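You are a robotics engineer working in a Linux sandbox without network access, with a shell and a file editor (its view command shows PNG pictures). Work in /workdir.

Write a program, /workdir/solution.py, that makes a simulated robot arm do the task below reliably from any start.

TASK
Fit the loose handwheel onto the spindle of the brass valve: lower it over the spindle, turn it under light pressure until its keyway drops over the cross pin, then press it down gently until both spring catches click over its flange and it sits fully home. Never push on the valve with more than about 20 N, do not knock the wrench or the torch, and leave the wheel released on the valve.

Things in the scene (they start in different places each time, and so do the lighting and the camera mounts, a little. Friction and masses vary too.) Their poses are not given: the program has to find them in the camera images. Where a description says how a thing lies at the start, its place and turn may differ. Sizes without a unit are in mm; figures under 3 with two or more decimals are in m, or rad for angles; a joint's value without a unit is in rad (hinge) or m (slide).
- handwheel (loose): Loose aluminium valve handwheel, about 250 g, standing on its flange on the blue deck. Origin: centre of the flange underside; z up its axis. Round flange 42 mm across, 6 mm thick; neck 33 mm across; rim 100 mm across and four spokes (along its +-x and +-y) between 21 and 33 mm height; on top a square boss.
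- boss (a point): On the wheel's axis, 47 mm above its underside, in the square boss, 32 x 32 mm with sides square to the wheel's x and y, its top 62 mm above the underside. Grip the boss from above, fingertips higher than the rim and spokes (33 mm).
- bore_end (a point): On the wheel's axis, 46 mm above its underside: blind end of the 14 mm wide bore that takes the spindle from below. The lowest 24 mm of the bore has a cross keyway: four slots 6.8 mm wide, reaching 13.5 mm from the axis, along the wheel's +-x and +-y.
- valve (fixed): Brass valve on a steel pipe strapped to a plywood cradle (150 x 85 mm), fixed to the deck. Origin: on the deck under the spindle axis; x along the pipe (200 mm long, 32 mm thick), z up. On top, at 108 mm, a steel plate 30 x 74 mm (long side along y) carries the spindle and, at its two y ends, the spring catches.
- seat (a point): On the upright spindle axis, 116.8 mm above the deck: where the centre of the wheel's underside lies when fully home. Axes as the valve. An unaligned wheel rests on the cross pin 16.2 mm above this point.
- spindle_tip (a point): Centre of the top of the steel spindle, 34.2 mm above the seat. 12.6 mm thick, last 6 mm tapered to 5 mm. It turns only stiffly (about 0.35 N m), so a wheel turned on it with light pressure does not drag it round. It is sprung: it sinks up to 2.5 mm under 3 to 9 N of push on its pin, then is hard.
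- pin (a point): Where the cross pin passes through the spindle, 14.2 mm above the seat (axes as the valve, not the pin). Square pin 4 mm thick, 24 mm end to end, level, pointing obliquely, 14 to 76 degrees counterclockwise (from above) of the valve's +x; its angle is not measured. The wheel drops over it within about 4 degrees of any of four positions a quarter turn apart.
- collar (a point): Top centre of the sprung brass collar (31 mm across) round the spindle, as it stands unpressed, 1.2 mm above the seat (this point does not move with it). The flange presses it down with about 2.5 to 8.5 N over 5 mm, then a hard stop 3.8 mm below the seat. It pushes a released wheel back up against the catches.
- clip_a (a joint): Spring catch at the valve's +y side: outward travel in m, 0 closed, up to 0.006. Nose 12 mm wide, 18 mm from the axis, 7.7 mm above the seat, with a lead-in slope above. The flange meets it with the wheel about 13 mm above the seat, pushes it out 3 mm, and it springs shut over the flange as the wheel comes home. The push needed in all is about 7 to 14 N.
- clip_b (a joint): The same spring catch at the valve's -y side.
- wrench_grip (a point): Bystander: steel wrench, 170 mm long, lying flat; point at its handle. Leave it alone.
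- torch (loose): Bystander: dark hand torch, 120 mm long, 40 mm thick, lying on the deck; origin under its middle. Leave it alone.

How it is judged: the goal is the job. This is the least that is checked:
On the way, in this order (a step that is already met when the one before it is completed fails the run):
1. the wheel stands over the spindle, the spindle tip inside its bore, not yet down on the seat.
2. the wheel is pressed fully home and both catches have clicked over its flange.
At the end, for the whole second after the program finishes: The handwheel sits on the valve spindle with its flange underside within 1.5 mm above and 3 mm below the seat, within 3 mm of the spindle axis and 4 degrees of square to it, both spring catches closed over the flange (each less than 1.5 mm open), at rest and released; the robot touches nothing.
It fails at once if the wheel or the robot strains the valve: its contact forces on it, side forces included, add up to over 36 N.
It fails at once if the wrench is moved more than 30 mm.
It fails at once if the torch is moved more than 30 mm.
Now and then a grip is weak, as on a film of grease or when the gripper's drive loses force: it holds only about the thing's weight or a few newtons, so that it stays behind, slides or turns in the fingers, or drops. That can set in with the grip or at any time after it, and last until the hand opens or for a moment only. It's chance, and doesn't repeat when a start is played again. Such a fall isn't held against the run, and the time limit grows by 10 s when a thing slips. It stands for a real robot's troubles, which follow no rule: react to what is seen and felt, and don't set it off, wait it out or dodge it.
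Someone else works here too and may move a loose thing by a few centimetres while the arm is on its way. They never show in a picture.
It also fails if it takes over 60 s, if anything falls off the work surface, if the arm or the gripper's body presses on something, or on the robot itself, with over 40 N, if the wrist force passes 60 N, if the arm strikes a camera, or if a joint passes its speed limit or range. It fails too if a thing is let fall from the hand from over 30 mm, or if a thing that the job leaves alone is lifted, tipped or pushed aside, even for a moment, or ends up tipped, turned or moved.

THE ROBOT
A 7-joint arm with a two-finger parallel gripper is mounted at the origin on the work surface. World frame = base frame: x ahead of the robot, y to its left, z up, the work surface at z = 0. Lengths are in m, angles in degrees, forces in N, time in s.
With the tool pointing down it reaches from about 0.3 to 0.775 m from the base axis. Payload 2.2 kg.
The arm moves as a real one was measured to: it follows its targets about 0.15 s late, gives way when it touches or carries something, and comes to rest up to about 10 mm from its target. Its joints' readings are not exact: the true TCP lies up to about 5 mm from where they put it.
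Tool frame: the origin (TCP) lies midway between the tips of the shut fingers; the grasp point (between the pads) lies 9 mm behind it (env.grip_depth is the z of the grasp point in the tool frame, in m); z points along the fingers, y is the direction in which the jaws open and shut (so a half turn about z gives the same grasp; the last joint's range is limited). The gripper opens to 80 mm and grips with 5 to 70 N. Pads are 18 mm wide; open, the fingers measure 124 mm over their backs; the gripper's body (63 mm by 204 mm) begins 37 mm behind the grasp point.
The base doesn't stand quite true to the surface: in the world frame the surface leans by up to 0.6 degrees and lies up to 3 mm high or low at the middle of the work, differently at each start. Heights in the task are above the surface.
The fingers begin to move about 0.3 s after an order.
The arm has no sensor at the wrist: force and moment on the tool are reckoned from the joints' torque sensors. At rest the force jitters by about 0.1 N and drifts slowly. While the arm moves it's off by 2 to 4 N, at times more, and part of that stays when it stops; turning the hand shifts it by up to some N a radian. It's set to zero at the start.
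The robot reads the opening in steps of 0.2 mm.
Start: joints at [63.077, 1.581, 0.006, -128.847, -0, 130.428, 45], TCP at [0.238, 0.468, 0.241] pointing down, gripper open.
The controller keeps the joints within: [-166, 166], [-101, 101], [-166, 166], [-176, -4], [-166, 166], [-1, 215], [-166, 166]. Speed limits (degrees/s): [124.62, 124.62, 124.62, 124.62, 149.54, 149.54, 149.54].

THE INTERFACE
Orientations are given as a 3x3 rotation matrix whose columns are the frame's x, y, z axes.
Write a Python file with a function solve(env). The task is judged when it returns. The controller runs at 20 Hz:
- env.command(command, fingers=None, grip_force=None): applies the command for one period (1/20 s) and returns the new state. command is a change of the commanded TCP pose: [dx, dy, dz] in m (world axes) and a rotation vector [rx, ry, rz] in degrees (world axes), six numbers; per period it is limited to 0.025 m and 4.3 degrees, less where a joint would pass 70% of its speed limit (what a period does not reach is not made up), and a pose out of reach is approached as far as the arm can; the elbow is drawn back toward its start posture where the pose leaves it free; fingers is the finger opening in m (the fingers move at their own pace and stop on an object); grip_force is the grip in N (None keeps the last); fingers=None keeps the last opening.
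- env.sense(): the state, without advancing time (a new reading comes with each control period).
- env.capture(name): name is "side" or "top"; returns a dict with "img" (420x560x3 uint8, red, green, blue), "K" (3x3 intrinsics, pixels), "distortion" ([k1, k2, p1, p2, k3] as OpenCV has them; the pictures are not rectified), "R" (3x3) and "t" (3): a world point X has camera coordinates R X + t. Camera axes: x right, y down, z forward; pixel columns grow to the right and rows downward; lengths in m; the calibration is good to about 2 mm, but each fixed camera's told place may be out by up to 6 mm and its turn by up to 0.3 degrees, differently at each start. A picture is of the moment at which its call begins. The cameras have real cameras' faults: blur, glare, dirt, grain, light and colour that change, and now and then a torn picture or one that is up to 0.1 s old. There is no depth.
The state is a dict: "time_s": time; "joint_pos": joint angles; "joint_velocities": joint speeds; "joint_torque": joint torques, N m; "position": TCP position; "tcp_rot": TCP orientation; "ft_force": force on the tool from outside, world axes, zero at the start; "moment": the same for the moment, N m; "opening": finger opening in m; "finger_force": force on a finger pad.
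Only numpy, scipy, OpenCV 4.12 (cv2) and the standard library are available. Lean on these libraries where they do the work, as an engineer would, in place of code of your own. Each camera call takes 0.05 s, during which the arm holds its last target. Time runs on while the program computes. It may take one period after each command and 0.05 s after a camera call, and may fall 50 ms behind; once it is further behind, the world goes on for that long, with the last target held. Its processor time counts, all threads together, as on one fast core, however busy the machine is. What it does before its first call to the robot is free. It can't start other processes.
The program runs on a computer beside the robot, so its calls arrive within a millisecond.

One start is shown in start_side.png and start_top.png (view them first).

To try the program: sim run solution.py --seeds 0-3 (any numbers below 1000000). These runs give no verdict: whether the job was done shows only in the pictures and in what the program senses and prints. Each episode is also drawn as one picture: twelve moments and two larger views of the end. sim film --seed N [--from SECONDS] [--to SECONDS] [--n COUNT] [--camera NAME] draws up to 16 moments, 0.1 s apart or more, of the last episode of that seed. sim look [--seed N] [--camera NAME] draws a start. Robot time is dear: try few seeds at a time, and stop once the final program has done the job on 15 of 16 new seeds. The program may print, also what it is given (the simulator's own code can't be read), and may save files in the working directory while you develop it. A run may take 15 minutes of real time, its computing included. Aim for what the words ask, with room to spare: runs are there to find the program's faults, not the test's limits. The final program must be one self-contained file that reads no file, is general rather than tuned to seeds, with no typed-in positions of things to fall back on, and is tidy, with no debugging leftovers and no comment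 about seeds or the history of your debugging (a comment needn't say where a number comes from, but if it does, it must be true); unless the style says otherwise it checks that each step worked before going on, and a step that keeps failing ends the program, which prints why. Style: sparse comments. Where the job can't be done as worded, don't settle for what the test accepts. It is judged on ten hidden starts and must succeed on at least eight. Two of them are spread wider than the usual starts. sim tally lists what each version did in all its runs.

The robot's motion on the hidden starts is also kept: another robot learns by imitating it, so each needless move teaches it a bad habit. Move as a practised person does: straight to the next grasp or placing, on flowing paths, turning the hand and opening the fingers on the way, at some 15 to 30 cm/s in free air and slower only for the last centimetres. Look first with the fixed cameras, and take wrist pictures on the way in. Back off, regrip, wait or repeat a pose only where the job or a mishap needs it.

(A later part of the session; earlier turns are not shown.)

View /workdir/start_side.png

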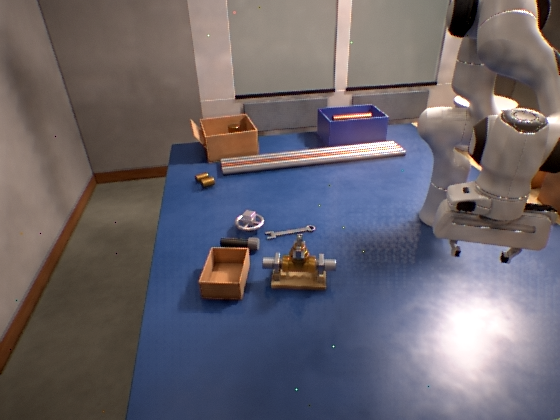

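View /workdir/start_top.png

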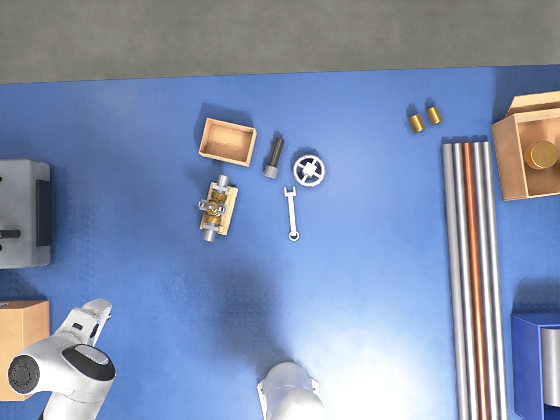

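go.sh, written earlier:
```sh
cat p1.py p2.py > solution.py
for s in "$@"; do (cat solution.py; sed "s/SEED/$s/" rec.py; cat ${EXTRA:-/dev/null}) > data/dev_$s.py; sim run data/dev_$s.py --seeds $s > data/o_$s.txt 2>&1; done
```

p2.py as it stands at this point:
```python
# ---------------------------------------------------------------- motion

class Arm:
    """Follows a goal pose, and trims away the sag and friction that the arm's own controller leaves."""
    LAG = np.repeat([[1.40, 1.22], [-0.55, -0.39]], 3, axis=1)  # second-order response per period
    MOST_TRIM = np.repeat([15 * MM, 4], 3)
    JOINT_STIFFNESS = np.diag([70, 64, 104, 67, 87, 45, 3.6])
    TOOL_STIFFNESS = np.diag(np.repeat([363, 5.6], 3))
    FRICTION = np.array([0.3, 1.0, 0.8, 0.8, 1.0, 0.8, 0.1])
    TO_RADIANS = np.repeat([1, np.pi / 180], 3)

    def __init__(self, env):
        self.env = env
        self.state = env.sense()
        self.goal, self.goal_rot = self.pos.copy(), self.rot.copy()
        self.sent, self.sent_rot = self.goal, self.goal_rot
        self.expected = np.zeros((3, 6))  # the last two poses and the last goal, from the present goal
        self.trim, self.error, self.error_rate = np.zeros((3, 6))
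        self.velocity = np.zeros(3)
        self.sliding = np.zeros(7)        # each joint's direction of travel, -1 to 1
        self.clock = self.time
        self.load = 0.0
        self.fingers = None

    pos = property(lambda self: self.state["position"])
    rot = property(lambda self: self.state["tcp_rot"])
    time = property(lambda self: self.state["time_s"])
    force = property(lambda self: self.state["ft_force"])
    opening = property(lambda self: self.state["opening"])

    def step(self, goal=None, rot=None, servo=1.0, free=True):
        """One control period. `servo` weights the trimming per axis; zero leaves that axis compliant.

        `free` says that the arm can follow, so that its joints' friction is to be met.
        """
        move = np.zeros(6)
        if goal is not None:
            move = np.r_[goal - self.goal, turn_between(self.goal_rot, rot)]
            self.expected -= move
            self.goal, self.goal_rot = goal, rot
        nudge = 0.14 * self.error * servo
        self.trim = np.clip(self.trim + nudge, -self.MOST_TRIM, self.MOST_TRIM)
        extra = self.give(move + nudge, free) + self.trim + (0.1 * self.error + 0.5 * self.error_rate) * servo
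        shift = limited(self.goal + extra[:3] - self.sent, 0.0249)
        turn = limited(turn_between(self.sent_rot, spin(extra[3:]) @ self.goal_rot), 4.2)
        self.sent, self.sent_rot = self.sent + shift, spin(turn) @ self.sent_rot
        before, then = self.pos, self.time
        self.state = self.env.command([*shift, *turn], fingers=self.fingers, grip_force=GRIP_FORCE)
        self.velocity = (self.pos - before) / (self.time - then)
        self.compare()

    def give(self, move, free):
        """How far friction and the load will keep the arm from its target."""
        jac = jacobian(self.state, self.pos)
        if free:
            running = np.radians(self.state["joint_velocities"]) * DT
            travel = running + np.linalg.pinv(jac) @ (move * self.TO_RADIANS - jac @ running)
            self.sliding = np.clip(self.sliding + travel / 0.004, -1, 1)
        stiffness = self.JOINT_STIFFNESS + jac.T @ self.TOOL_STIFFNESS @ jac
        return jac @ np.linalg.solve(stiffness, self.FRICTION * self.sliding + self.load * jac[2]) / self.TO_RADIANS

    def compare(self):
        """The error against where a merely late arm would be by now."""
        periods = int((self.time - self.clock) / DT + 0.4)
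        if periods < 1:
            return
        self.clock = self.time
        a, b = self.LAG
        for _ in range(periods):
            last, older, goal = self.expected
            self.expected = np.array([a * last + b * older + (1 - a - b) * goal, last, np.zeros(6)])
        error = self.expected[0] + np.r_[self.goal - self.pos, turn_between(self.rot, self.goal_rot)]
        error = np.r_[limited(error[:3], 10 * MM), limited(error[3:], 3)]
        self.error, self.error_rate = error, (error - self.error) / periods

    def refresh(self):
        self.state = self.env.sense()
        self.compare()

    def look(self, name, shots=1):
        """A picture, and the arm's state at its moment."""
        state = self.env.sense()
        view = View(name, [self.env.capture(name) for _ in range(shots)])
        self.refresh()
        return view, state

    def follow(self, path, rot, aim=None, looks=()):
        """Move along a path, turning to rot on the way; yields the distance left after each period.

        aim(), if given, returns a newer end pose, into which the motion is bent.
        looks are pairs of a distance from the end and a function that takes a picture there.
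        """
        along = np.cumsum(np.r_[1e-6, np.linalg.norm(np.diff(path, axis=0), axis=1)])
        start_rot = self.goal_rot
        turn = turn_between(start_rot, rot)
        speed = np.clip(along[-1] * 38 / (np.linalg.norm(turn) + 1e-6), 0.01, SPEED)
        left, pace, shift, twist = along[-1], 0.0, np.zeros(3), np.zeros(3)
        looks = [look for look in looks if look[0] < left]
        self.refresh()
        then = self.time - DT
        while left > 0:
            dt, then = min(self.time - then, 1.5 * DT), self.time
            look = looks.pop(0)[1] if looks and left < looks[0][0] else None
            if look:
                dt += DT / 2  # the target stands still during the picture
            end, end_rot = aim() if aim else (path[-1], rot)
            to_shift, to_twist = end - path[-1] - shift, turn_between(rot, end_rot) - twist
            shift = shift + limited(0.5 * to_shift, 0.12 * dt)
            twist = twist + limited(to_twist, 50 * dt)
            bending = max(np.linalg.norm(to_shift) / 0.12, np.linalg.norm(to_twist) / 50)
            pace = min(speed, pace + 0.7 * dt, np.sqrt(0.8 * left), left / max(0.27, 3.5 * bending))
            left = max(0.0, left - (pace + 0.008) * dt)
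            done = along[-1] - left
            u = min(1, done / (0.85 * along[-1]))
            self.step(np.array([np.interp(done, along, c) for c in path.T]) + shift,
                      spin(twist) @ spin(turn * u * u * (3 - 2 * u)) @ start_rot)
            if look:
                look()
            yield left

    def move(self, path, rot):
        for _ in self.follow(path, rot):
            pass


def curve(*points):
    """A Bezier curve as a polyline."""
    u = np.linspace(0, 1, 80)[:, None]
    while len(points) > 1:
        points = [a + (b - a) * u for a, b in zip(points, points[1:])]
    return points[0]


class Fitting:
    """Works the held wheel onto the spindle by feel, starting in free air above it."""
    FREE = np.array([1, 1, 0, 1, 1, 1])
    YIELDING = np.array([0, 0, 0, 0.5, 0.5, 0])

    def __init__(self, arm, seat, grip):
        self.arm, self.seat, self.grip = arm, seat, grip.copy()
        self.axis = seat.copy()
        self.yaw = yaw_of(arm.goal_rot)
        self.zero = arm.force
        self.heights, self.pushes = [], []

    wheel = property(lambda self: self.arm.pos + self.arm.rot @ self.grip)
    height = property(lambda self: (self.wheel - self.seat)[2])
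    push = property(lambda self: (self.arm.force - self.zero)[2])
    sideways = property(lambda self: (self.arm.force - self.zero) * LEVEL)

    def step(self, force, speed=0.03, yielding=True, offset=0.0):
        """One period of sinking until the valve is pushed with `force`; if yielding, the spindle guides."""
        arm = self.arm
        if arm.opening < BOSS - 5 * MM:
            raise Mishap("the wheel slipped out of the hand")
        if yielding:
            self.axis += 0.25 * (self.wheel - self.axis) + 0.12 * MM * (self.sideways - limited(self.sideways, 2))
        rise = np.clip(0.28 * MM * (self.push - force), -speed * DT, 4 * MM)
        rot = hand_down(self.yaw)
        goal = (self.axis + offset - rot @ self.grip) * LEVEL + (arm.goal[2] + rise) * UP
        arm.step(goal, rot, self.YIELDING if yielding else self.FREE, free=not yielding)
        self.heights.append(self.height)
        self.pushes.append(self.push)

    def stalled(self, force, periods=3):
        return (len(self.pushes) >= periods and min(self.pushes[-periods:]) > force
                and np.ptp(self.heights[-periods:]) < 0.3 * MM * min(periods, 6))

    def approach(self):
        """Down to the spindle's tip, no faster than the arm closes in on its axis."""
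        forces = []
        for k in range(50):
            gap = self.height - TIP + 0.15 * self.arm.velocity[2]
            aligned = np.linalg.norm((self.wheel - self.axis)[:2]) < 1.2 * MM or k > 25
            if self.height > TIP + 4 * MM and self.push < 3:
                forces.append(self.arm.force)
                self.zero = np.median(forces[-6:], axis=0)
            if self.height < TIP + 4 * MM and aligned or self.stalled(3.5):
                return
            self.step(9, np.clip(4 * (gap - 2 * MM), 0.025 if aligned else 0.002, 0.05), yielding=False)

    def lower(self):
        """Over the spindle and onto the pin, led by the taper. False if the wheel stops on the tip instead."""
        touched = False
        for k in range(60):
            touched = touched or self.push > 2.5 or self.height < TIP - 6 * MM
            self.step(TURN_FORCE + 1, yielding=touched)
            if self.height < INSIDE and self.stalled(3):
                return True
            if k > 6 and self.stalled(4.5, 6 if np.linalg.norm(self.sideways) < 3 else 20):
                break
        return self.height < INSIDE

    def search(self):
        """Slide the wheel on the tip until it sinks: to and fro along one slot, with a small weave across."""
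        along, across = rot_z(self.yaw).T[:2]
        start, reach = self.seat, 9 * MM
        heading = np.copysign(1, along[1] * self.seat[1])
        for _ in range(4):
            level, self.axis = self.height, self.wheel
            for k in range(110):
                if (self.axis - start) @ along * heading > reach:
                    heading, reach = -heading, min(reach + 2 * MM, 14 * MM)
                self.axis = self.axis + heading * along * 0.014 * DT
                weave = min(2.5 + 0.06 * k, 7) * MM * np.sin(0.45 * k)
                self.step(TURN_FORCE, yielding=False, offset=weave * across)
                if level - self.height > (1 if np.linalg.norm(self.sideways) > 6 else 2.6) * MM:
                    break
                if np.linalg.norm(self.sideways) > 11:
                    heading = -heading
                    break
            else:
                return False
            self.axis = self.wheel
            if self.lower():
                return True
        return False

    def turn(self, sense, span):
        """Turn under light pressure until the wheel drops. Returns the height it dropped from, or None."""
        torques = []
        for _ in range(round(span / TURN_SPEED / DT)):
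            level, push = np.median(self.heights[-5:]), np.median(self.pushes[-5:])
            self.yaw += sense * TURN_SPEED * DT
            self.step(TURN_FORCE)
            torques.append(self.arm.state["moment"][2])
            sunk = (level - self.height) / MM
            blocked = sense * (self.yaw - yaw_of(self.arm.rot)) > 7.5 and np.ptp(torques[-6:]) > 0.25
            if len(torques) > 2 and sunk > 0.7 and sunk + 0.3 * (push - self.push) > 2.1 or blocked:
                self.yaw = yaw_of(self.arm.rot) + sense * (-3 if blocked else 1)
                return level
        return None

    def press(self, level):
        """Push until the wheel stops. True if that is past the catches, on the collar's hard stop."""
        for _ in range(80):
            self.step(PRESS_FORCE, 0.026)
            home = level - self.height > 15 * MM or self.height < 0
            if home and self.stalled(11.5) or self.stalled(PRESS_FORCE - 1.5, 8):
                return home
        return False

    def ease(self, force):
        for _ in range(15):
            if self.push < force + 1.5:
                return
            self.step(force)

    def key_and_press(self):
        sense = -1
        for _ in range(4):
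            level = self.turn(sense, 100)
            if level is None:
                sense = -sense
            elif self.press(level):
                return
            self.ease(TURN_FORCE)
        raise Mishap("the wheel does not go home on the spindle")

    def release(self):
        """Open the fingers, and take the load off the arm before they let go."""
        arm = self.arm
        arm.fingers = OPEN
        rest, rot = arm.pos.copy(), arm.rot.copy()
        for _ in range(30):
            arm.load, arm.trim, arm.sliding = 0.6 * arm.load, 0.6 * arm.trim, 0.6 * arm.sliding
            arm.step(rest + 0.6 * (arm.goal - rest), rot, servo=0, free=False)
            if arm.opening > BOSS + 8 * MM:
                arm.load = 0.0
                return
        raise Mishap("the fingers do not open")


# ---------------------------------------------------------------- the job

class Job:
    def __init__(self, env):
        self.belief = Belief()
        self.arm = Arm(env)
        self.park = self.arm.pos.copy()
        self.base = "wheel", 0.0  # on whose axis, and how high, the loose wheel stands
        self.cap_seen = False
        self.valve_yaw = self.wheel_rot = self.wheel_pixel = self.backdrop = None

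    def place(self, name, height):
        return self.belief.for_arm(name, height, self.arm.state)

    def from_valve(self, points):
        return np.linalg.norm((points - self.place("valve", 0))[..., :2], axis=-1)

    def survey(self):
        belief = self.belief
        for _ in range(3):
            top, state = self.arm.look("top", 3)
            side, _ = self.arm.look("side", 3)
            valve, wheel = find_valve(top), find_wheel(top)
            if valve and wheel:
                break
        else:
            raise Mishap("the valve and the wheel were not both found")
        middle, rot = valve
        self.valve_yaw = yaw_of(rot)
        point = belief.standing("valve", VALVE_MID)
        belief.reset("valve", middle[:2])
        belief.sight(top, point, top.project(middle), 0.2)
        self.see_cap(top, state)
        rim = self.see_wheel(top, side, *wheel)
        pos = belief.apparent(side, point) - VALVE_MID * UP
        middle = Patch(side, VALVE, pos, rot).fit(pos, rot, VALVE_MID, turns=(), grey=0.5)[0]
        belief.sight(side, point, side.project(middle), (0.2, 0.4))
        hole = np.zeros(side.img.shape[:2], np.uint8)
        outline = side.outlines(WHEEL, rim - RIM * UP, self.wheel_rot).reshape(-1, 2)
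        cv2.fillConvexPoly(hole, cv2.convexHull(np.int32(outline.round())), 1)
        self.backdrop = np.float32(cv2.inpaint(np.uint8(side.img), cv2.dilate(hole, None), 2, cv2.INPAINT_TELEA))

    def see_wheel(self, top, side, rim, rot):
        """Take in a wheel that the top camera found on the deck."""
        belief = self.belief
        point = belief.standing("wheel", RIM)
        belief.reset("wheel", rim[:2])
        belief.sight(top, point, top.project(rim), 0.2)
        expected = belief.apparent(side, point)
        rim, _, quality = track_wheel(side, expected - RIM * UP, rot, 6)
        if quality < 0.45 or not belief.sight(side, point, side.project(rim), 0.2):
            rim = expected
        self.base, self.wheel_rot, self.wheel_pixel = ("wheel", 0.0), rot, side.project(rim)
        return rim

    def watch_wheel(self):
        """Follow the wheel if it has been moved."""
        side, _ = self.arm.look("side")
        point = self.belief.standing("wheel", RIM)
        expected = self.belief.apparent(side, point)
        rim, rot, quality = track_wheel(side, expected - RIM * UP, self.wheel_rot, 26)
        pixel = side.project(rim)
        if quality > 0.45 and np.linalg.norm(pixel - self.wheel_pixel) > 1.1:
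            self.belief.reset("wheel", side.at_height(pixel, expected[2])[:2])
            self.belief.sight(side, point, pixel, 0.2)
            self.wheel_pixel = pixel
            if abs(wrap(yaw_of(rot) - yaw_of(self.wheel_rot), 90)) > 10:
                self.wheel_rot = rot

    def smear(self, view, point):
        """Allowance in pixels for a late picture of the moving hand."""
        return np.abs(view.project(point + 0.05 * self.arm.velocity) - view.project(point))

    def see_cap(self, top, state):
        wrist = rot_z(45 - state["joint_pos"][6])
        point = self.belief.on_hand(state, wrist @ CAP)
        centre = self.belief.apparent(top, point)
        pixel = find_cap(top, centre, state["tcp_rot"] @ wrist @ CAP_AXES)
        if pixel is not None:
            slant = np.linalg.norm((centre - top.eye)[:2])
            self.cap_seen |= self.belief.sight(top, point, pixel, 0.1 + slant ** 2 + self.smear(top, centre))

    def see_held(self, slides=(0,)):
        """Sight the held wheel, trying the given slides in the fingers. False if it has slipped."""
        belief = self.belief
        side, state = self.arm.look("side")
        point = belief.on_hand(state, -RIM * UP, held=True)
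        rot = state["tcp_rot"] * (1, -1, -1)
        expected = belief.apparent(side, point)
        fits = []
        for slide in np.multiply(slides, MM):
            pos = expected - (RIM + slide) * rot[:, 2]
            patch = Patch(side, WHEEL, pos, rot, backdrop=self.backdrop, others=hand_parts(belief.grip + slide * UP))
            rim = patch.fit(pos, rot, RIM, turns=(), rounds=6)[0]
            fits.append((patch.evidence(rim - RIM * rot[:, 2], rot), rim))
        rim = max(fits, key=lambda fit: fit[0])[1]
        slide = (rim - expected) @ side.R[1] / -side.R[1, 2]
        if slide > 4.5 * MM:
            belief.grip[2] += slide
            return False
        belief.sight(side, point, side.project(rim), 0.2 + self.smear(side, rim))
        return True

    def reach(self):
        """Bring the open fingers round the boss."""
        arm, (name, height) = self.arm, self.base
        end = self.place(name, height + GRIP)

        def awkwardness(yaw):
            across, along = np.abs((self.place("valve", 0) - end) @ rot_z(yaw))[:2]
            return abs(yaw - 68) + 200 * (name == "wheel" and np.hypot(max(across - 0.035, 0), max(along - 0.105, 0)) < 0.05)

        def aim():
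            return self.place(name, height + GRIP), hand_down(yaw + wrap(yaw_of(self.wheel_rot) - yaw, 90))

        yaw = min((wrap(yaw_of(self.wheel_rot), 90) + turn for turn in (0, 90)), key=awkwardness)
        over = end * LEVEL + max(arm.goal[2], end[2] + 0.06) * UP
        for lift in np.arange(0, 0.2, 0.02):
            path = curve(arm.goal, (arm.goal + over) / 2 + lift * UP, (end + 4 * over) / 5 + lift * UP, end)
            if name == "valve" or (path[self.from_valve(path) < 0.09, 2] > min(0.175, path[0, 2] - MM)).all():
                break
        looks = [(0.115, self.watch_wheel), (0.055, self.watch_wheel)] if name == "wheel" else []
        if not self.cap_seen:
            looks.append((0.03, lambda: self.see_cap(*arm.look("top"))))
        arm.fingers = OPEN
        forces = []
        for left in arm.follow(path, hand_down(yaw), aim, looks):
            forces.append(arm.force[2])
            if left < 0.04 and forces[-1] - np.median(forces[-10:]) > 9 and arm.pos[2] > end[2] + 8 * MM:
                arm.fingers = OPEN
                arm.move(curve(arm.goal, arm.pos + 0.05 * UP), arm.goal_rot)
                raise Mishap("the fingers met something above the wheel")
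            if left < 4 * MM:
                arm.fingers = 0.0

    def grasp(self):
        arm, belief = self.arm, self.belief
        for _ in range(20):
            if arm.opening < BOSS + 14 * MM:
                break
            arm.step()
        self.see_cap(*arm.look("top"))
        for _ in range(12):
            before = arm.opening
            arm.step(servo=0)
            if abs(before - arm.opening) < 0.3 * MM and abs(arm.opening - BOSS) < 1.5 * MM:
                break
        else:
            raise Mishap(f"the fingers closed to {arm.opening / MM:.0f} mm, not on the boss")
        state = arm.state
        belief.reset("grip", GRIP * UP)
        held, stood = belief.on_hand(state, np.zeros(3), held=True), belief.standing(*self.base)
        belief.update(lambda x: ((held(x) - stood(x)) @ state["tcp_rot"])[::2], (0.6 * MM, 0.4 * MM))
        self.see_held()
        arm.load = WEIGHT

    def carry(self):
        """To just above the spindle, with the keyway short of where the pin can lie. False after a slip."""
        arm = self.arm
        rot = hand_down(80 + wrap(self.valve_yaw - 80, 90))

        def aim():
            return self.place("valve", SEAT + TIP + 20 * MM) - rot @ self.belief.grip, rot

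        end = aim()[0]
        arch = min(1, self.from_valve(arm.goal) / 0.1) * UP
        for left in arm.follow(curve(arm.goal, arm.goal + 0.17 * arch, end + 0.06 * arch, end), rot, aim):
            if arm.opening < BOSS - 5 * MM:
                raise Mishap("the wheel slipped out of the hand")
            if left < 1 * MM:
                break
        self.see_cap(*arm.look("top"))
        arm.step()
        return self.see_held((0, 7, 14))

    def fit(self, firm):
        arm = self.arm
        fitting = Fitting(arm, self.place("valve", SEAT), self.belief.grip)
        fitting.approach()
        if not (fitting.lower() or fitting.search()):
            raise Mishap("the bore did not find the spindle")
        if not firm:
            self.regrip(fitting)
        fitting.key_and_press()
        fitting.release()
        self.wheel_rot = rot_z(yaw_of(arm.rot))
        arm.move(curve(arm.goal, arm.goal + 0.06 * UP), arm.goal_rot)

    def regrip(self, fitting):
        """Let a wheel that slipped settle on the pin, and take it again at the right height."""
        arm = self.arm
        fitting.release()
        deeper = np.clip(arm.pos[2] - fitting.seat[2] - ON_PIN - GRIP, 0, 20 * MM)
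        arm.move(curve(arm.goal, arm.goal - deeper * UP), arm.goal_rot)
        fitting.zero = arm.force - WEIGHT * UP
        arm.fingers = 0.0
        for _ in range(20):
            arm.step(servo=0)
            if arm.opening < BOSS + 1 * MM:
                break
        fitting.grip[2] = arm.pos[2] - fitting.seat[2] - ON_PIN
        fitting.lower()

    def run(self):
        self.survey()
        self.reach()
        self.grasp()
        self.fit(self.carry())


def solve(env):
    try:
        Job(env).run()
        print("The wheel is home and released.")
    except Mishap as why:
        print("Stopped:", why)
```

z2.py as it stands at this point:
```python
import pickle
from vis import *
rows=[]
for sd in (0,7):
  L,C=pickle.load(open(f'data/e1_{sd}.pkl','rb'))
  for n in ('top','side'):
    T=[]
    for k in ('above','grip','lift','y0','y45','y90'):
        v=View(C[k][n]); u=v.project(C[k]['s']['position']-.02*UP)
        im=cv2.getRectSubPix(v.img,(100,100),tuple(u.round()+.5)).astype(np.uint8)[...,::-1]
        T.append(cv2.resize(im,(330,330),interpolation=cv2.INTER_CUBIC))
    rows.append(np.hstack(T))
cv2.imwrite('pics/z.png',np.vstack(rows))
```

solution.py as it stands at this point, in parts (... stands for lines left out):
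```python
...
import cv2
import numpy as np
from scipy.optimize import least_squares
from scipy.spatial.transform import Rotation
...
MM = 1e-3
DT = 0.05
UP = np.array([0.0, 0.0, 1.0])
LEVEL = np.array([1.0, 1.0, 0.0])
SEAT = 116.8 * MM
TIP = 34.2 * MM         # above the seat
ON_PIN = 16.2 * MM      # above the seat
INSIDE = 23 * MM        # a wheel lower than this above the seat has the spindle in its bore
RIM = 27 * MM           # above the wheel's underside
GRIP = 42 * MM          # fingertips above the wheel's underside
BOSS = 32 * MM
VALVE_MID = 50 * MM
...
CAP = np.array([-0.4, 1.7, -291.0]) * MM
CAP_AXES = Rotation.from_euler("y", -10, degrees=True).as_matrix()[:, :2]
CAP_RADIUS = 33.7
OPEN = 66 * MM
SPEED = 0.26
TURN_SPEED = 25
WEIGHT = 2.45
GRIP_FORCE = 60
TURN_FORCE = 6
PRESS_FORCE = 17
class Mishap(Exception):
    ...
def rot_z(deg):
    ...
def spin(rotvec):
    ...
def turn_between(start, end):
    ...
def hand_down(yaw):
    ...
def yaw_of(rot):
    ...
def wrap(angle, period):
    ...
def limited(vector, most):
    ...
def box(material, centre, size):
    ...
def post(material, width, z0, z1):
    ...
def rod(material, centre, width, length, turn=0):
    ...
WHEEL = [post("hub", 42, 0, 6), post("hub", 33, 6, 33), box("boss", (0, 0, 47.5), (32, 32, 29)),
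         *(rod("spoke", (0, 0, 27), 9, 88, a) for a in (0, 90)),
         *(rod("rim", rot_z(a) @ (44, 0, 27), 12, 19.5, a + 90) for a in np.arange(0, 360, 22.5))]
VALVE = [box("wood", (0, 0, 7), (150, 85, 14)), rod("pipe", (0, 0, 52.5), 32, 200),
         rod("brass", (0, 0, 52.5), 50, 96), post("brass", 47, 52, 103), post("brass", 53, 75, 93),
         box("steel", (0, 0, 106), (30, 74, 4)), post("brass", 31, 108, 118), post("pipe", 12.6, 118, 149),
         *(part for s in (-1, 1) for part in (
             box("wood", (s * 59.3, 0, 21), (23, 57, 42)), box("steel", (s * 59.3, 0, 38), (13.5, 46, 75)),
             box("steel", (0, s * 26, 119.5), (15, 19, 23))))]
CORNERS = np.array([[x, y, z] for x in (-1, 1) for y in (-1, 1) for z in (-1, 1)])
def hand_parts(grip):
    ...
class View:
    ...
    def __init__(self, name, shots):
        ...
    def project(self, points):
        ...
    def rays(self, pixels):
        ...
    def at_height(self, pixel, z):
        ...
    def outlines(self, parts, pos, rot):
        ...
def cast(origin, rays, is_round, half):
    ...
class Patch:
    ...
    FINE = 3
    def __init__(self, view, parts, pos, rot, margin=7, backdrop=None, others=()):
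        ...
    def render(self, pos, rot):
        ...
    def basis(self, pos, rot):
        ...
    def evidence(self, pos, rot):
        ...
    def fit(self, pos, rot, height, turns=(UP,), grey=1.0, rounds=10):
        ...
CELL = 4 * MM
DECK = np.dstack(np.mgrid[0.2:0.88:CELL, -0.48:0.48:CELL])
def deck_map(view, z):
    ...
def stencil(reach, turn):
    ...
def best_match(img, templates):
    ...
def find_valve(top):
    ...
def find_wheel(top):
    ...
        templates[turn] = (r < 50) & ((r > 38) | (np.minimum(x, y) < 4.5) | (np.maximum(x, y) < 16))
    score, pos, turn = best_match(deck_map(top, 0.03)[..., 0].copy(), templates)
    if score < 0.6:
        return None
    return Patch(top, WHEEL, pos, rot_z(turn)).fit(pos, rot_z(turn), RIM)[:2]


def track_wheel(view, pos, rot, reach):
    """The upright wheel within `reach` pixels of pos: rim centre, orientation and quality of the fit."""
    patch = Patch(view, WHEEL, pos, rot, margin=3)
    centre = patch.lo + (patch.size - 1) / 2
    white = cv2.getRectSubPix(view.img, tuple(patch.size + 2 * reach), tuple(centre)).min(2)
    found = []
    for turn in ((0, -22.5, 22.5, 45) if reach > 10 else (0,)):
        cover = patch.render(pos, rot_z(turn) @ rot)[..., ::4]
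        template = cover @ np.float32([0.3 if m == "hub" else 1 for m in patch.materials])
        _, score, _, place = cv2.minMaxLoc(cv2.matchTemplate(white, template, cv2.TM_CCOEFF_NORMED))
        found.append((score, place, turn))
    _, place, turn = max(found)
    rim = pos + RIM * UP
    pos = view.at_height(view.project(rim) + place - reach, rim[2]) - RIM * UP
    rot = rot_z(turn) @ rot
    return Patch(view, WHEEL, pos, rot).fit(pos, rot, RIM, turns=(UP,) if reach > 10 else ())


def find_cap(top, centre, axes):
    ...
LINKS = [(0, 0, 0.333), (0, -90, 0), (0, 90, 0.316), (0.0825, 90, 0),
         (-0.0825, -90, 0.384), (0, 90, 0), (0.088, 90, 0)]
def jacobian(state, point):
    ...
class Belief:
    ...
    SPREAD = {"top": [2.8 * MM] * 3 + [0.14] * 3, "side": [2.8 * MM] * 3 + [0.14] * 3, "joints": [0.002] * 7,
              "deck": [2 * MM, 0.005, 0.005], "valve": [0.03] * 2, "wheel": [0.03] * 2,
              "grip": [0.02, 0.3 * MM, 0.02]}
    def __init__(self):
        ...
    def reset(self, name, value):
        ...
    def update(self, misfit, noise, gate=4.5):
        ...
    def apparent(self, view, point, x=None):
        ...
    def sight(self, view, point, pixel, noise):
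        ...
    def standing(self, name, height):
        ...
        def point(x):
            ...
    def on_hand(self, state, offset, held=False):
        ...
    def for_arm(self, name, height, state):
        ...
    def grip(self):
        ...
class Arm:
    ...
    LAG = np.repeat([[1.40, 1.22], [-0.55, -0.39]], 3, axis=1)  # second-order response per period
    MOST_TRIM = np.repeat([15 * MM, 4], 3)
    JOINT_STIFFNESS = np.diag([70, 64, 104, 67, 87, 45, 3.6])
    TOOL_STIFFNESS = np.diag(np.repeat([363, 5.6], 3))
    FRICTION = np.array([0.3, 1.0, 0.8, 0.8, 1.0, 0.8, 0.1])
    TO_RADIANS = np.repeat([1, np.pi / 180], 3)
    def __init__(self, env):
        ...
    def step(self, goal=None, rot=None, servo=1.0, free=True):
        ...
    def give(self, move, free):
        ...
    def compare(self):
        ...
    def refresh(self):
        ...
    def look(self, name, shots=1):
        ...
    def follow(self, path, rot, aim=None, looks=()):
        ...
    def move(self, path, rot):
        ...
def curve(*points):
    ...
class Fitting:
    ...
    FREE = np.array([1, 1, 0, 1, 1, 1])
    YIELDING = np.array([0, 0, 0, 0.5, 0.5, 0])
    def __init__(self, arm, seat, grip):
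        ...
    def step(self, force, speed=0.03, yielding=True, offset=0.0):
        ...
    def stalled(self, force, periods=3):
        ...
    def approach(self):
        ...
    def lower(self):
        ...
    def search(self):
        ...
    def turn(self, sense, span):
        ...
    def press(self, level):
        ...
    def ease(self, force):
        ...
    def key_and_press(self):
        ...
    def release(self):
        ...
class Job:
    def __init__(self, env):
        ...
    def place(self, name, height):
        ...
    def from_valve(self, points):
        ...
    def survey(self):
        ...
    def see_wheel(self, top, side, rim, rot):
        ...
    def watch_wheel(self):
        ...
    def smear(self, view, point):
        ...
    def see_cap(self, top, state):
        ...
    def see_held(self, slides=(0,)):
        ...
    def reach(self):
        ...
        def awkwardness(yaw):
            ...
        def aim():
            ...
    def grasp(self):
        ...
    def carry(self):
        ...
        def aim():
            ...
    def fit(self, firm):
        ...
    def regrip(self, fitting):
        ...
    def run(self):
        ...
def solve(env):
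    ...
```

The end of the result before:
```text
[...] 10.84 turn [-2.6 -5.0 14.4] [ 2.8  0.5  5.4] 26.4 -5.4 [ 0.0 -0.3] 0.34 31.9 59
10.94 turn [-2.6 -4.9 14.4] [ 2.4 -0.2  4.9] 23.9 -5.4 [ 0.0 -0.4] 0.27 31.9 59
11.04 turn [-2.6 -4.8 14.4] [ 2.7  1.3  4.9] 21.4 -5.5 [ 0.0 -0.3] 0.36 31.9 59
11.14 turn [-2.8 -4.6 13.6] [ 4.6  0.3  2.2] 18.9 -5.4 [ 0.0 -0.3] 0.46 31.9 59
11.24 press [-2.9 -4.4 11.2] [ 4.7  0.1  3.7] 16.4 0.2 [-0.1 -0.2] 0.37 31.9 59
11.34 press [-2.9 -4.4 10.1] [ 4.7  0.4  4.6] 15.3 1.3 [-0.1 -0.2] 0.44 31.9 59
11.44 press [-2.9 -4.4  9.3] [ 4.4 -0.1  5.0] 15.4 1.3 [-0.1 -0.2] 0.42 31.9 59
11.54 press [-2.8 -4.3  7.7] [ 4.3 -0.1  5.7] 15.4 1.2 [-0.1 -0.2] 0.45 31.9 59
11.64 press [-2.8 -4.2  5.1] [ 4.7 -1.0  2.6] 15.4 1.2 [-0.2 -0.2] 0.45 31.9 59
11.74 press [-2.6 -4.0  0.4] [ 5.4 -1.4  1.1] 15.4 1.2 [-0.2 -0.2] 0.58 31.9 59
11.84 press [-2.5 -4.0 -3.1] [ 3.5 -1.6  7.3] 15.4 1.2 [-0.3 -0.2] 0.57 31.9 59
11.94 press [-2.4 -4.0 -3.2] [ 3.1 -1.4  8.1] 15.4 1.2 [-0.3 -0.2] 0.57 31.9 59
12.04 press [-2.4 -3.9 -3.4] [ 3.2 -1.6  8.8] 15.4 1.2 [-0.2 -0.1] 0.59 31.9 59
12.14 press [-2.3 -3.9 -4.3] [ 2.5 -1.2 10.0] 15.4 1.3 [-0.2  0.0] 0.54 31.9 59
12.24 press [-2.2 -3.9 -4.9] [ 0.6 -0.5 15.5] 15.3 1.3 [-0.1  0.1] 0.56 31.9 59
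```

```bash
cd /workdir; python3 - <<'E'
s=open('p2.py').read()
s=s.replace("0.025 if aligned else 0.002, 0.05)","0.03 if aligned else 0.004, 0.03)")
a=s.index("    def fit(self, firm)");b=s.index("def solve")
s=s[:a]+'''    def mount(self):
        """Carry the wheel over and lower it onto the pin."""
        arm, belief = self.arm, self.belief
        firm = self.carry()
        fitting = Fitting(arm, self.place("valve", SEAT), belief.grip, arm.force)
        fitting.approach()
        if not (fitting.lower() or fitting.search()):
            self.put_back()
            raise Mishap("the bore did not find the spindle")
        held, seat = belief.on_hand(arm.state, np.zeros(3), held=True), belief.standing("valve", SEAT)
        belief.update(lambda x: (held(x) - seat(x))[:2], 1 * MM)
        if not firm:
            self.leave(fitting)
            raise Mishap("the wheel slid in the fingers")
        return fitting

    def leave(self, fitting):
        """Let go of the wheel on the spindle."""
        fitting.release()
        self.base, self.wheel_rot = ("valve", SEAT + ON_PIN), rot_z(yaw_of(self.arm.rot))

    def put_back(self):
        arm, spot = self.arm, self.place("wheel", 0)
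        end = spot + 25 * MM * UP - arm.goal_rot @ self.belief.grip
        arm.move(curve(arm.goal, arm.goal + 0.1 * UP, end + 0.17 * UP, end), arm.goal_rot)
        setting = Fitting(arm, spot, self.belief.grip, arm.force)
        for _ in range(40):
            setting.step(6, yielding=False)
            if setting.stalled(3):
                break
        setting.release()
        self.base, self.wheel_rot = ("wheel", 0.0), rot_z(yaw_of(arm.rot))

    def recover(self):
        """Find a wheel that was missed or lost."""
        arm = self.arm
        arm.fingers, arm.load = OPEN, 0.0
        for _ in range(12):
            arm.step()
        side, _ = arm.look("side")
        if self.from_valve(arm.pos) < 0.02 and self.height_on_valve(side) is not None:
            self.base, self.wheel_rot = ("valve", SEAT + ON_PIN), rot_z(yaw_of(arm.rot))
            return
        if arm.pos[2] < 0.09:
            arm.move(curve(arm.goal, arm.goal * LEVEL + 0.1 * UP), arm.goal_rot)
        if self.watch_wheel(0.7) and self.near_grasp():
            self.base = "wheel", 0.0
            return
        arm.move(curve(arm.goal, arm.goal * LEVEL + 0.3 * UP, self.park), arm.goal_rot)
        top, _ = arm.look("top", 3)
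        side, _ = arm.look("side", 3)
        wheel = find_wheel(top)
        if not wheel:
            raise Mishap("the wheel is not standing anywhere on the deck")
        self.see_wheel(top, side, *wheel)

    def near_grasp(self):
        return False

    def height_on_valve(self, side):
        """How far above the seat the side camera sees the wheel on the spindle, or None."""
        seat = self.belief.apparent(side, self.belief.standing("valve", SEAT))
        rot = rot_z(yaw_of(self.arm.rot))
        fits = []
        for height in (0, ON_PIN / 2, ON_PIN):
            pos = seat + height * UP
            hand = hand_parts(UP * (self.arm.pos - self.place("valve", SEAT + height)))
            patch = Patch(side, WHEEL, pos, rot, backdrop=self.backdrop, others=hand)
            pos = patch.fit(pos, rot, RIM, turns=(), rounds=6)[0] - RIM * UP
            fits.append((patch.evidence(pos, rot), (pos - seat) @ side.R[1] / side.R[1, 2]))
        print(np.array(fits).T * [[100], [1000]])
        evidence, height = max(fits)
        return height if evidence > 0.3 else None

    def attempt(self):
        arm = self.arm
        self.reach()
        on_valve, unloaded = self.base[0] == "valve", arm.force
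        self.grasp()
        if on_valve:
            fitting = Fitting(arm, self.place("valve", SEAT), self.belief.grip, unloaded - WEIGHT * UP)
            fitting.lower()
        else:
            fitting = self.mount()
        home = fitting.key_and_press()
        self.leave(fitting)
        if not home:
            raise Mishap("the wheel does not go home on the spindle")
        arm.move(curve(arm.goal, arm.goal + 0.06 * UP), arm.goal_rot)
        height = self.height_on_valve(arm.look("side")[0])
        if height is not None and height > 9 * MM:
            raise Mishap("the released wheel stands above its seat")

    def run(self):
        self.survey()
        for tries_left in reversed(range(5)):
            try:
                return self.attempt()
            except Mishap as why:
                if not tries_left or self.arm.time > 50:
                    raise
                print("Trying again:", why)
            if self.base is None:
                self.recover()


'''+s[b:]
s=s.replace("def __init__(self, arm, seat, grip):","def __init__(self, arm, seat, grip, zero):").replace("        self.zero = arm.force\n","        self.zero = zero  # the force reading with the wheel hanging free\n")
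s=s.replace('''            elif self.press(level):
                return
''','''            elif self.press(level):
                return True
''').replace('''        raise Mishap("the wheel does not go home on the spindle")

    def release''','''        return False

    def release''')
s=s.replace('''        arm, belief = self.arm, self.belief
        for _ in range(20):''','''        arm, belief = self.arm, self.belief
        stood, self.base = belief.standing(*self.base), None
        for _ in range(20):''').replace("held, stood = belief.on_hand(state, np.zeros(3), held=True), belief.standing(*self.base)","held = belief.on_hand(state, np.zeros(3), held=True)")
s=s.replace('''                arm.fingers = OPEN
                arm.move(''','''                self.base = None
                arm.move(''').replace("def watch_wheel(self):","def watch_wheel(self, least=0.45):").replace("if quality > 0.45 and np","if quality > least and np")
open('p2.py','w').write(s)
E
cat > drop.py <<'E'
_c=_Env.command
def _cmd(s,c,**k):
    t=s.e.sense()['time_s']
    if T0<t<T0+.2: k['fingers']=.04
    return _c(s,c,**k)
_Env.command=_cmd
E
for p in "0 4.4" "4 4.0" "6 4.8" "2 3.8" "11 4.6" "12 6.9"; do set -- $p; (echo "T0=$2"; cat drop.py) > data/x.py; EXTRA=data/x.py bash go.sh $1;  grep -v -E "printed|1 run" data/o_$1.txt; cp data/r_$1.pkl data/d_$1.pkl; done
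cat > lastpics.py <<'E'
import pickle,sys,cv2,numpy as np
T=[]
for f in sys.argv[1:]:
    L=[l for l in pickle.load(open(f'data/d_{f}.pkl','rb')) if l[0]=='cap']; k=[i for i in range(len(L)-5) if [l[2] for l in L[i:i+4]]==['top']*3+['side']][-1]
    T.append(np.vstack([L[k][1]['img'][60:330,140:440,::-1],L[k+3][1]['img'][140:380,150:450,::-1]]))
cv2.imwrite('pics/z.png',cv2.resize(np.hstack(T),None,fx=1.3,fy=1.3,interpolation=cv2.INTER_CUBIC))
E
python3 lastpics.py 0 4 6 2 11
```

View /workdir/pics/z.png

```text
seed 0: stopped at 0.00 s: the program stopped with an error, or used up its computing time (0.0 s)
  peaks (forces smoothed over 0.04 s; joint_speed as a share of its limit): {'wrist_N': 0.0, 'joint_speed': 0.0}
    Traceback (most recent call last):
      File "/workdir/data/dev_0.py", line 1044, in <module>
        for _n in ('grasp','carry','regrip'): _wrap(Job,_n)
                                              ~~~~~^^^^^^^^
      File "/workdir/data/dev_0.py", line 1038, in _wrap
        f=getattr(c,n)
    AttributeError: type object 'Job' has no attribute 'regrip'
seed 4: stopped at 0.00 s: the program stopped with an error, or used up its computing time (0.0 s)
  peaks (forces smoothed over 0.04 s; joint_speed as a share of its limit): {'wrist_N': 0.0, 'joint_speed': 0.0}
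    Traceback (most recent call last):
      File "/workdir/data/dev_4.py", line 1044, in <module>
        for _n in ('grasp','carry','regrip'): _wrap(Job,_n)
                                              ~~~~~^^^^^^^^
      File "/workdir/data/dev_4.py", line 1038, in _wrap
        f=getattr(c,n)
    AttributeError: type object 'Job' has no attribute 'regrip'
seed 6: stopped at 0.00 s: the program stopped with an error, or used up its computing time (0.0 s)
  peaks (forces smoothed over 0.04 s; joint_speed as a share of its limit): {'wrist_N': 0.0, 'joint_speed': 0.0}
    Traceback (most recent call last):
      File "/workdir/data/dev_6.py", line 1044, in <module>
        for _n in ('grasp','carry','regrip'): _wrap(Job,_n)
                                              ~~~~~^^^^^^^^
      File "/workdir/data/dev_6.py", line 1038, in _wrap
        f=getattr(c,n)
    AttributeError: type object 'Job' has no attribute 'regrip'
seed 2: stopped at 0.00 s: the program stopped with an error, or used up its computing time (0.0 s)
  peaks (forces smoothed over 0.04 s; joint_speed as a share of its limit): {'wrist_N': 0.0, 'joint_speed': 0.0}
    Traceback (most recent call last):
      File "/workdir/data/dev_2.py", line 1044, in <module>
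        for _n in ('grasp','carry','regrip'): _wrap(Job,_n)
                                              ~~~~~^^^^^^^^
      File "/workdir/data/dev_2.py", line 1038, in _wrap
        f=getattr(c,n)
    AttributeError: type object 'Job' has no attribute 'regrip'
seed 11: stopped at 0.00 s: the program stopped with an error, or used up its computing time (0.0 s)
  peaks (forces smoothed over 0.04 s; joint_speed as a share of its limit): {'wrist_N': 0.0, 'joint_speed': 0.0}
    Traceback (most recent call last):
      File "/workdir/data/dev_11.py", line 1044, in <module>
        for _n in ('grasp','carry','regrip'): _wrap(Job,_n)
                                              ~~~~~^^^^^^^^
      File "/workdir/data/dev_11.py", line 1038, in _wrap
        f=getattr(c,n)
    AttributeError: type object 'Job' has no attribute 'regrip'
seed 12: stopped at 0.00 s: the program stopped with an error, or used up its computing time (0.0 s)
  peaks (forces smoothed over 0.04 s; joint_speed as a share of its limit): {'wrist_N': 0.0, 'joint_speed': 0.0}
    Traceback (most recent call last):
      File "/workdir/data/dev_12.py", line 1044, in <module>
        for _n in ('grasp','carry','regrip'): _wrap(Job,_n)
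                                              ~~~~~^^^^^^^^
      File "/workdir/data/dev_12.py", line 1038, in _wrap
        f=getattr(c,n)
    AttributeError: type object 'Job' has no attribute 'regrip'
```

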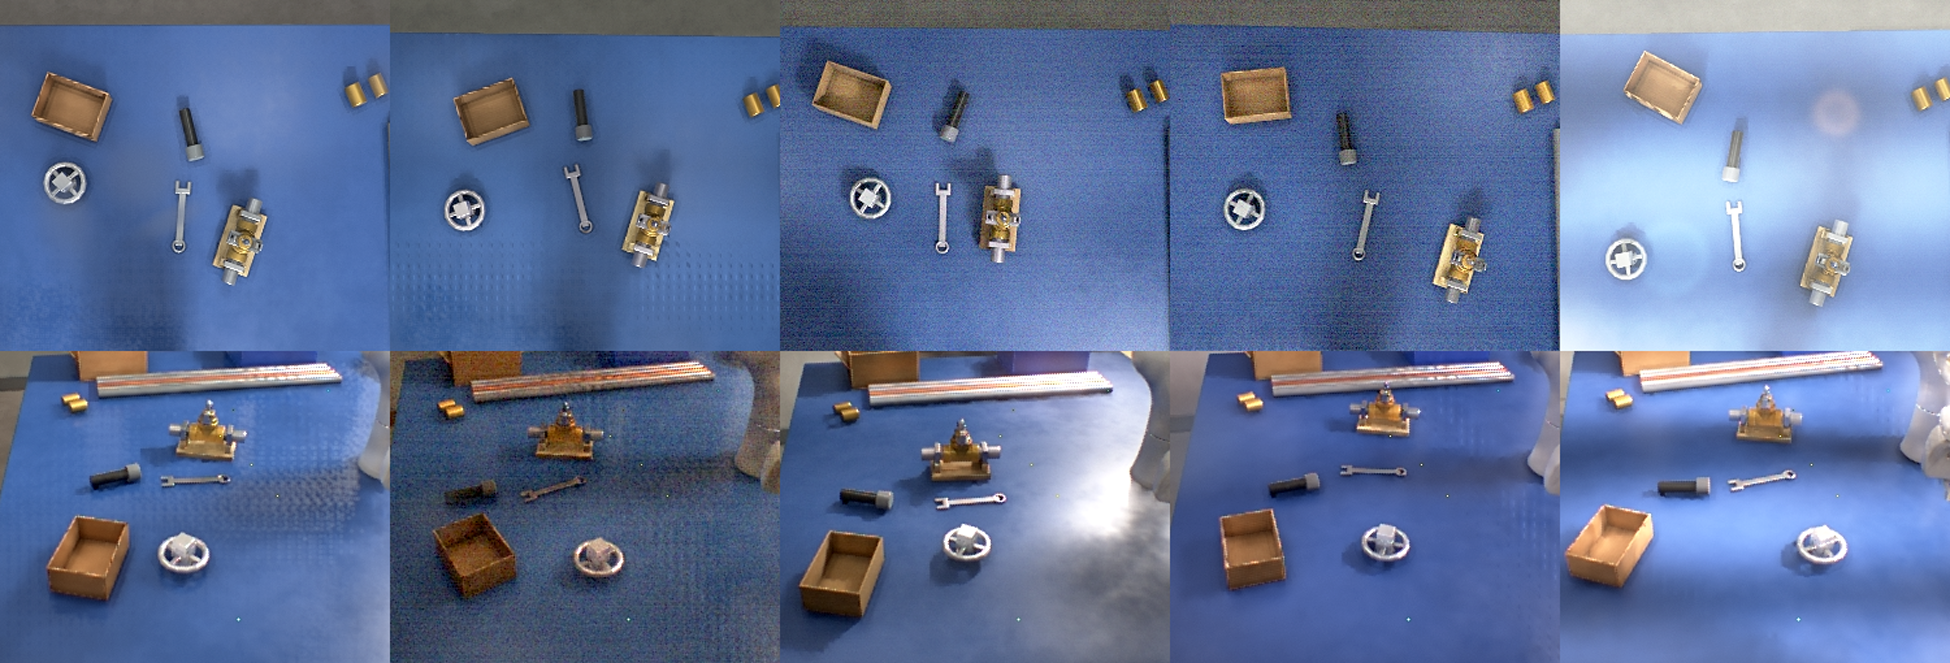

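```bash
cd /workdir; sed -i "s/'regrip'/'recover','height_on_valve'/" rec.py
for p in "0 4.4" "12 6.9"; do set -- $p; (echo "T0=$2"; cat drop.py) > data/x.py; EXTRA=data/x.py bash go.sh $1;  grep -v -E "printed|1 run" data/o_$1.txt; cp data/r_$1.pkl data/d_$1.pkl; done
```

```text
seed 0: ran (10.33 s, 0.18 s of it while the program computed)
  peaks (forces smoothed over 0.04 s; joint_speed as a share of its limit): {'wrist_N': 4.24, 'joint_speed': 0.34}
    3.58 grasp None [-0.5 -0.1 40.5]
    Trying again: the wheel slipped out of the hand
    Stopped: the wheel is not standing anywhere on the deck
seed 0 drawn, picture: /workdir/pics/film_57_0.png
seed 12: ran (15.57 s, 0.38 s of it while the program computed)
  peaks (forces smoothed over 0.04 s; joint_speed as a share of its limit): {'wrist_N': 16.33, 'joint_speed': 0.33}
    4.69 grasp None [-2.6  0.0 40.5]
    7.19 carry 1.0 [-1.9 -0.1 39.8]
    Trying again: the wheel slipped out of the hand
    [[ 16.8  33.9  47.4]
     [  1.9   8.9  17.0]]
    8.42 height_on_valve 0.017 [-1.9 -0.1 39.8]
    8.42 recover None [-1.9 -0.1 39.8]
    9.93 grasp None [ 0.0 -0.0 42.1]
    10.48 lower 1.0 [  1.1   0.6  14.1] maxF 6.8
    11.68 turn 0.0141 [ 1.2 -0.3 12.8] maxF 7.7
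    12.73 press 1.0 [ 1.6  0.4 -3.3] maxF 14.9
    [[62.5 61.1 49.7]
     [-0.4  0.9  7.0]]
    14.18 height_on_valve -0.0004 [ 0.0 -0.0 42.1]
    The wheel is home and released.
seed 12 drawn, picture: /workdir/pics/film_58_12.png
```

```bash
cd /workdir; for p in "4 3.9" "6 4.8" "2 3.8" "11 4.6" "7 5.0"; do set -- $p; (echo "T0=$2"; cat drop.py) > data/x.py; EXTRA=data/x.py bash go.sh $1;  grep -v -E "printed|1 run" data/o_$1.txt; cp data/r_$1.pkl data/d_$1.pkl; done; sed -i 's/1\.3/1.1/g' lastpics.py; python3 lastpics.py 0 4 6 2 11 7
```

View /workdir/pics/z.png

```text
seed 4: ran (21.24 s, 0.44 s of it while the program computed)
  peaks (forces smoothed over 0.04 s; joint_speed as a share of its limit): {'wrist_N': 14.31, 'joint_speed': 0.54}
    3.46 grasp None [-3.8 -0.0 40.3]
    Trying again: the wheel slipped out of the hand
    8.31 recover None [-3.7 -0.0 40.3]
    11.62 grasp None [-1.1  0.0 41.3]
    14.03 carry 1.0 [-1.1  0.0 41.6]
    14.78 approach None [-0.2  0.3 37.1] maxF 0.6
    15.63 lower 1.0 [ 1.4 -1.2 15.4] maxF 5.0
    17.38 turn 0.0144 [ 2.0 -1.5 12.7] maxF 7.0
    18.38 press 1.0 [ 2.3 -0.8 -3.6] maxF 13.9
    [[ 57.2  57.4  28.2]
     [  0.4   1.3  15.5]]
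    19.83 height_on_valve 0.0013 [-1.1 -0.0 41.7]
    The wheel is home and released.
seed 4 drawn, picture: /workdir/pics/film_59_4.png
seed 6: ran (11.17 s, 0.28 s of it while the program computed)
  peaks (forces smoothed over 0.04 s; joint_speed as a share of its limit): {'wrist_N': 3.98, 'joint_speed': 0.35}
    3.64 grasp None [-1.0 -0.0 40.9]
    Trying again: the wheel slipped out of the hand
    [[-137.9 -142.6 -126.5]
     [   0.4    6.0   19.0]]
    6.19 height_on_valve None [-1.0 -0.0 40.9]
    Stopped: the wheel is not standing anywhere on the deck
seed 6 drawn, picture: /workdir/pics/film_60_6.png
seed 2: ran (9.48 s, 0.23 s of it while the program computed)
  peaks (forces smoothed over 0.04 s; joint_speed as a share of its limit): {'wrist_N': 4.82, 'joint_speed': 0.35}; upsets: ['handwheel was moved 19 mm at 1.9 s']
    3.53 grasp None [-1.1 -0.0 41.5]
    Trying again: the wheel slipped out of the hand
    Stopped: the wheel is not standing anywhere on the deck
seed 2 drawn, picture: /workdir/pics/film_61_2.png
seed 11: ran (10.9 s, 0.2 s of it while the program computed)
  peaks (forces smoothed over 0.04 s; joint_speed as a share of its limit): {'wrist_N': 4.29, 'joint_speed': 0.52}
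    3.10 grasp None [-1.3 -0.0 40.7]
    Trying again: the wheel slipped out of the hand
    Stopped: the wheel is not standing anywhere on the deck
seed 11 drawn, picture: /workdir/pics/film_62_11.png
seed 7: ran (10.27 s, 0.17 s of it while the program computed)
  peaks (forces smoothed over 0.04 s; joint_speed as a share of its limit): {'wrist_N': 4.35, 'joint_speed': 0.34}
    4.27 grasp None [-4.2  0.0 41.4]
    Trying again: the wheel slipped out of the hand
    Stopped: the wheel is not standing anywhere on the deck
seed 7 drawn, picture: /workdir/pics/film_63_7.png
```

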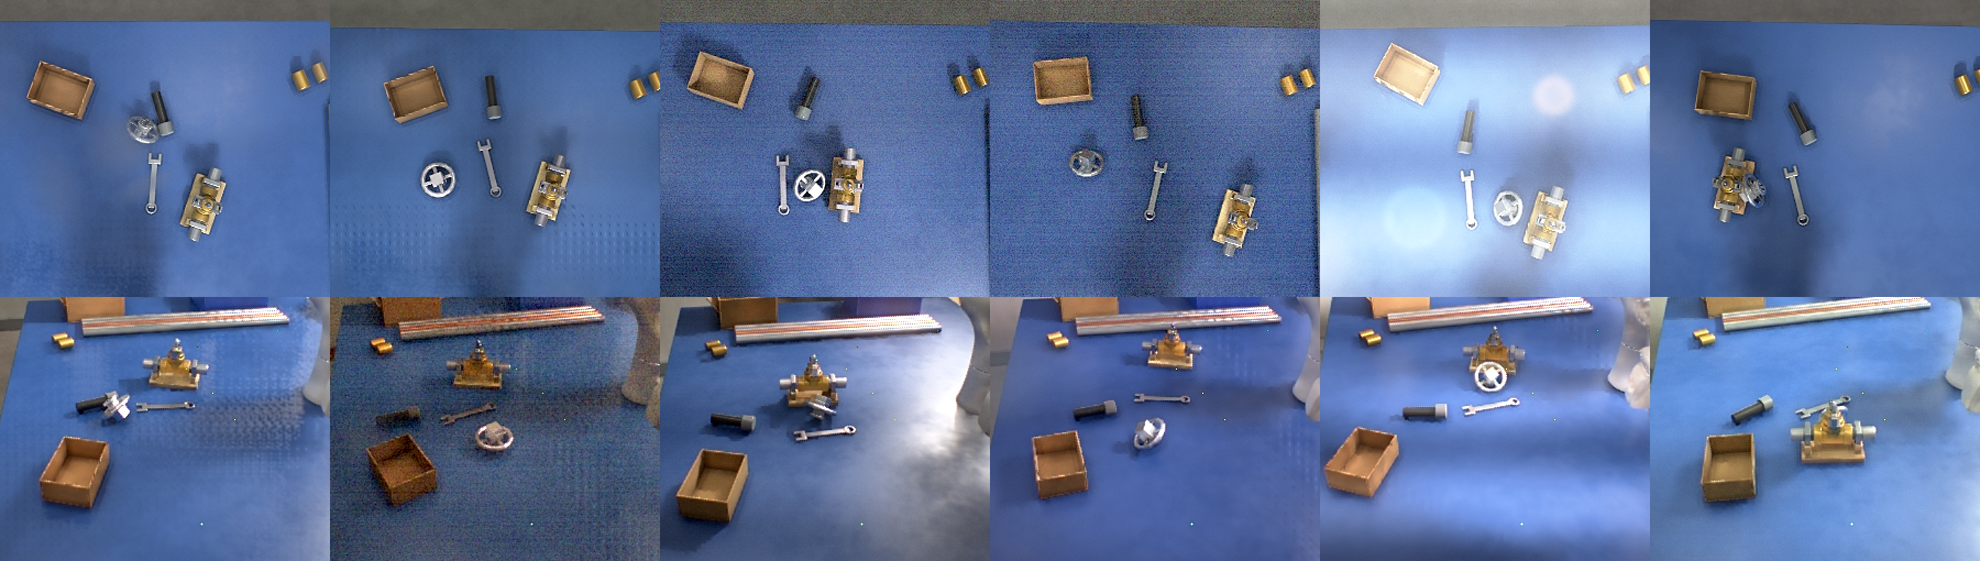

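```bash
cd /workdir; python3 - <<'E'
s=open('p1.py').read()
s=s.replace('''def track_wheel(''','''def find_tipped(top):
    """A wheel that leans on its flange and rim: rim centre and orientation."""
    templates = {}
    for turn in range(0, 180, 15):
        x, y = stencil(60, turn)
        r = np.hypot(x / 0.79, y)
        templates[turn] = (r < 50) & (r > 37) | (x < 24) & (y < 17)
    score, place, turn = best_match(deck_map(top, TIPPED_RIM)[..., 0].copy(), templates)
    fits = []
    for lean in (turn, turn + 180):
        for roll in (0, 30, 60):
            rot = rot_z(lean) @ spin([0, 40, 0]) @ rot_z(roll)
            pos = place + TIPPED_RIM * UP - RIM * rot[:, 2]
            fits.append(Patch(top, WHEEL, pos, rot).fit(pos, rot, RIM, turns=(UP, rot[:, 2])))
    print(score,place,turn,[round(f[2],2) for f in fits])
    return max(fits, key=lambda fit: fit[2])[:2] if score > 0.5 else None


def track_wheel(''').replace("GRIP = 42","TIPPED_RIM = 34 * MM    # rim centre of a tipped wheel above the deck\nGRIP = 42")
open('p1.py','w').write(s)
E
cat p1.py p2.py > solution.py; cat > t5.py <<'E'
import pickle
from solution import *
import solution as S
np.set_printoptions(precision=3,suppress=True)
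bm=S.best_match
def b2(*a): r=bm(*a); print('  score %.2f'%r[0],end=' '); return r
S.best_match=b2
for f in (0,4,6,2,11,7):
    L=[l for l in pickle.load(open(f'data/d_{f}.pkl','rb')) if l[0]=='cap']; k=[i for i in range(len(L)-5) if [l[2] for l in L[i:i+4]]==['top']*3+['side']][-1]
    top=View('top',[l[1] for l in L[k:k+3]]); side=View('side',[l[1] for l in L[k+3:k+6]]); print(f,end=' '); find_wheel(top); r=find_tipped(top); print(r and (r[0],r[1][:,2]))
E
python3 t5.py
```

```text
0   score 0.45   score 0.54 0.541382908821106 [0.656 0.028 0.   ] 150 [np.float64(0.46), np.float64(0.46), np.float64(0.4), np.float64(0.37), np.float64(0.42), np.float64(0.47)]
(array([0.653, 0.029, 0.034]), array([ 0.703, -0.128,  0.699]))
4   score 0.85   score 0.63 0.6270825266838074 [0.52  0.148 0.   ] 150 [np.float64(0.39), np.float64(0.24), np.float64(0.33), np.float64(0.3), np.float64(0.32), np.float64(0.35)]
(array([0.52 , 0.14 , 0.034]), array([-0.534,  0.362,  0.764]))
6   score 0.51   score 0.78 0.7802610397338867 [0.504 0.004 0.   ] 60 [np.float64(0.33), np.float64(0.43), np.float64(0.56), np.float64(0.47), np.float64(0.43), np.float64(0.57)]
(array([0.505, 0.006, 0.034]), array([-0.614, -0.364,  0.7  ]))
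2   score 0.47   score 0.73 0.7267176508903503 [0.564 0.156 0.   ] 0 [np.float64(0.7), np.float64(0.7), np.float64(0.67), np.float64(0.3), np.float64(0.37), np.float64(0.36)]
(array([0.565, 0.152, 0.034]), array([0.66 , 0.09 , 0.746]))
11   score 0.59   score 0.78 0.7783520817756653 [ 0.432 -0.076  0.   ] 90 [np.float64(0.42), np.float64(0.36), np.float64(0.45), np.float64(0.66), np.float64(0.68), np.float64(0.64)]
(array([ 0.432, -0.079,  0.034]), array([ 0.044, -0.643,  0.764]))
7   score 0.48   score 0.54 0.5418300032615662 [0.456 0.216 0.   ] 30 [np.float64(0.3), np.float64(0.31), np.float64(0.3), np.float64(0.27), np.float64(0.28), np.float64(0.28)]
(array([0.452, 0.211, 0.034]), array([ 0.742, -0.033,  0.669]))
```

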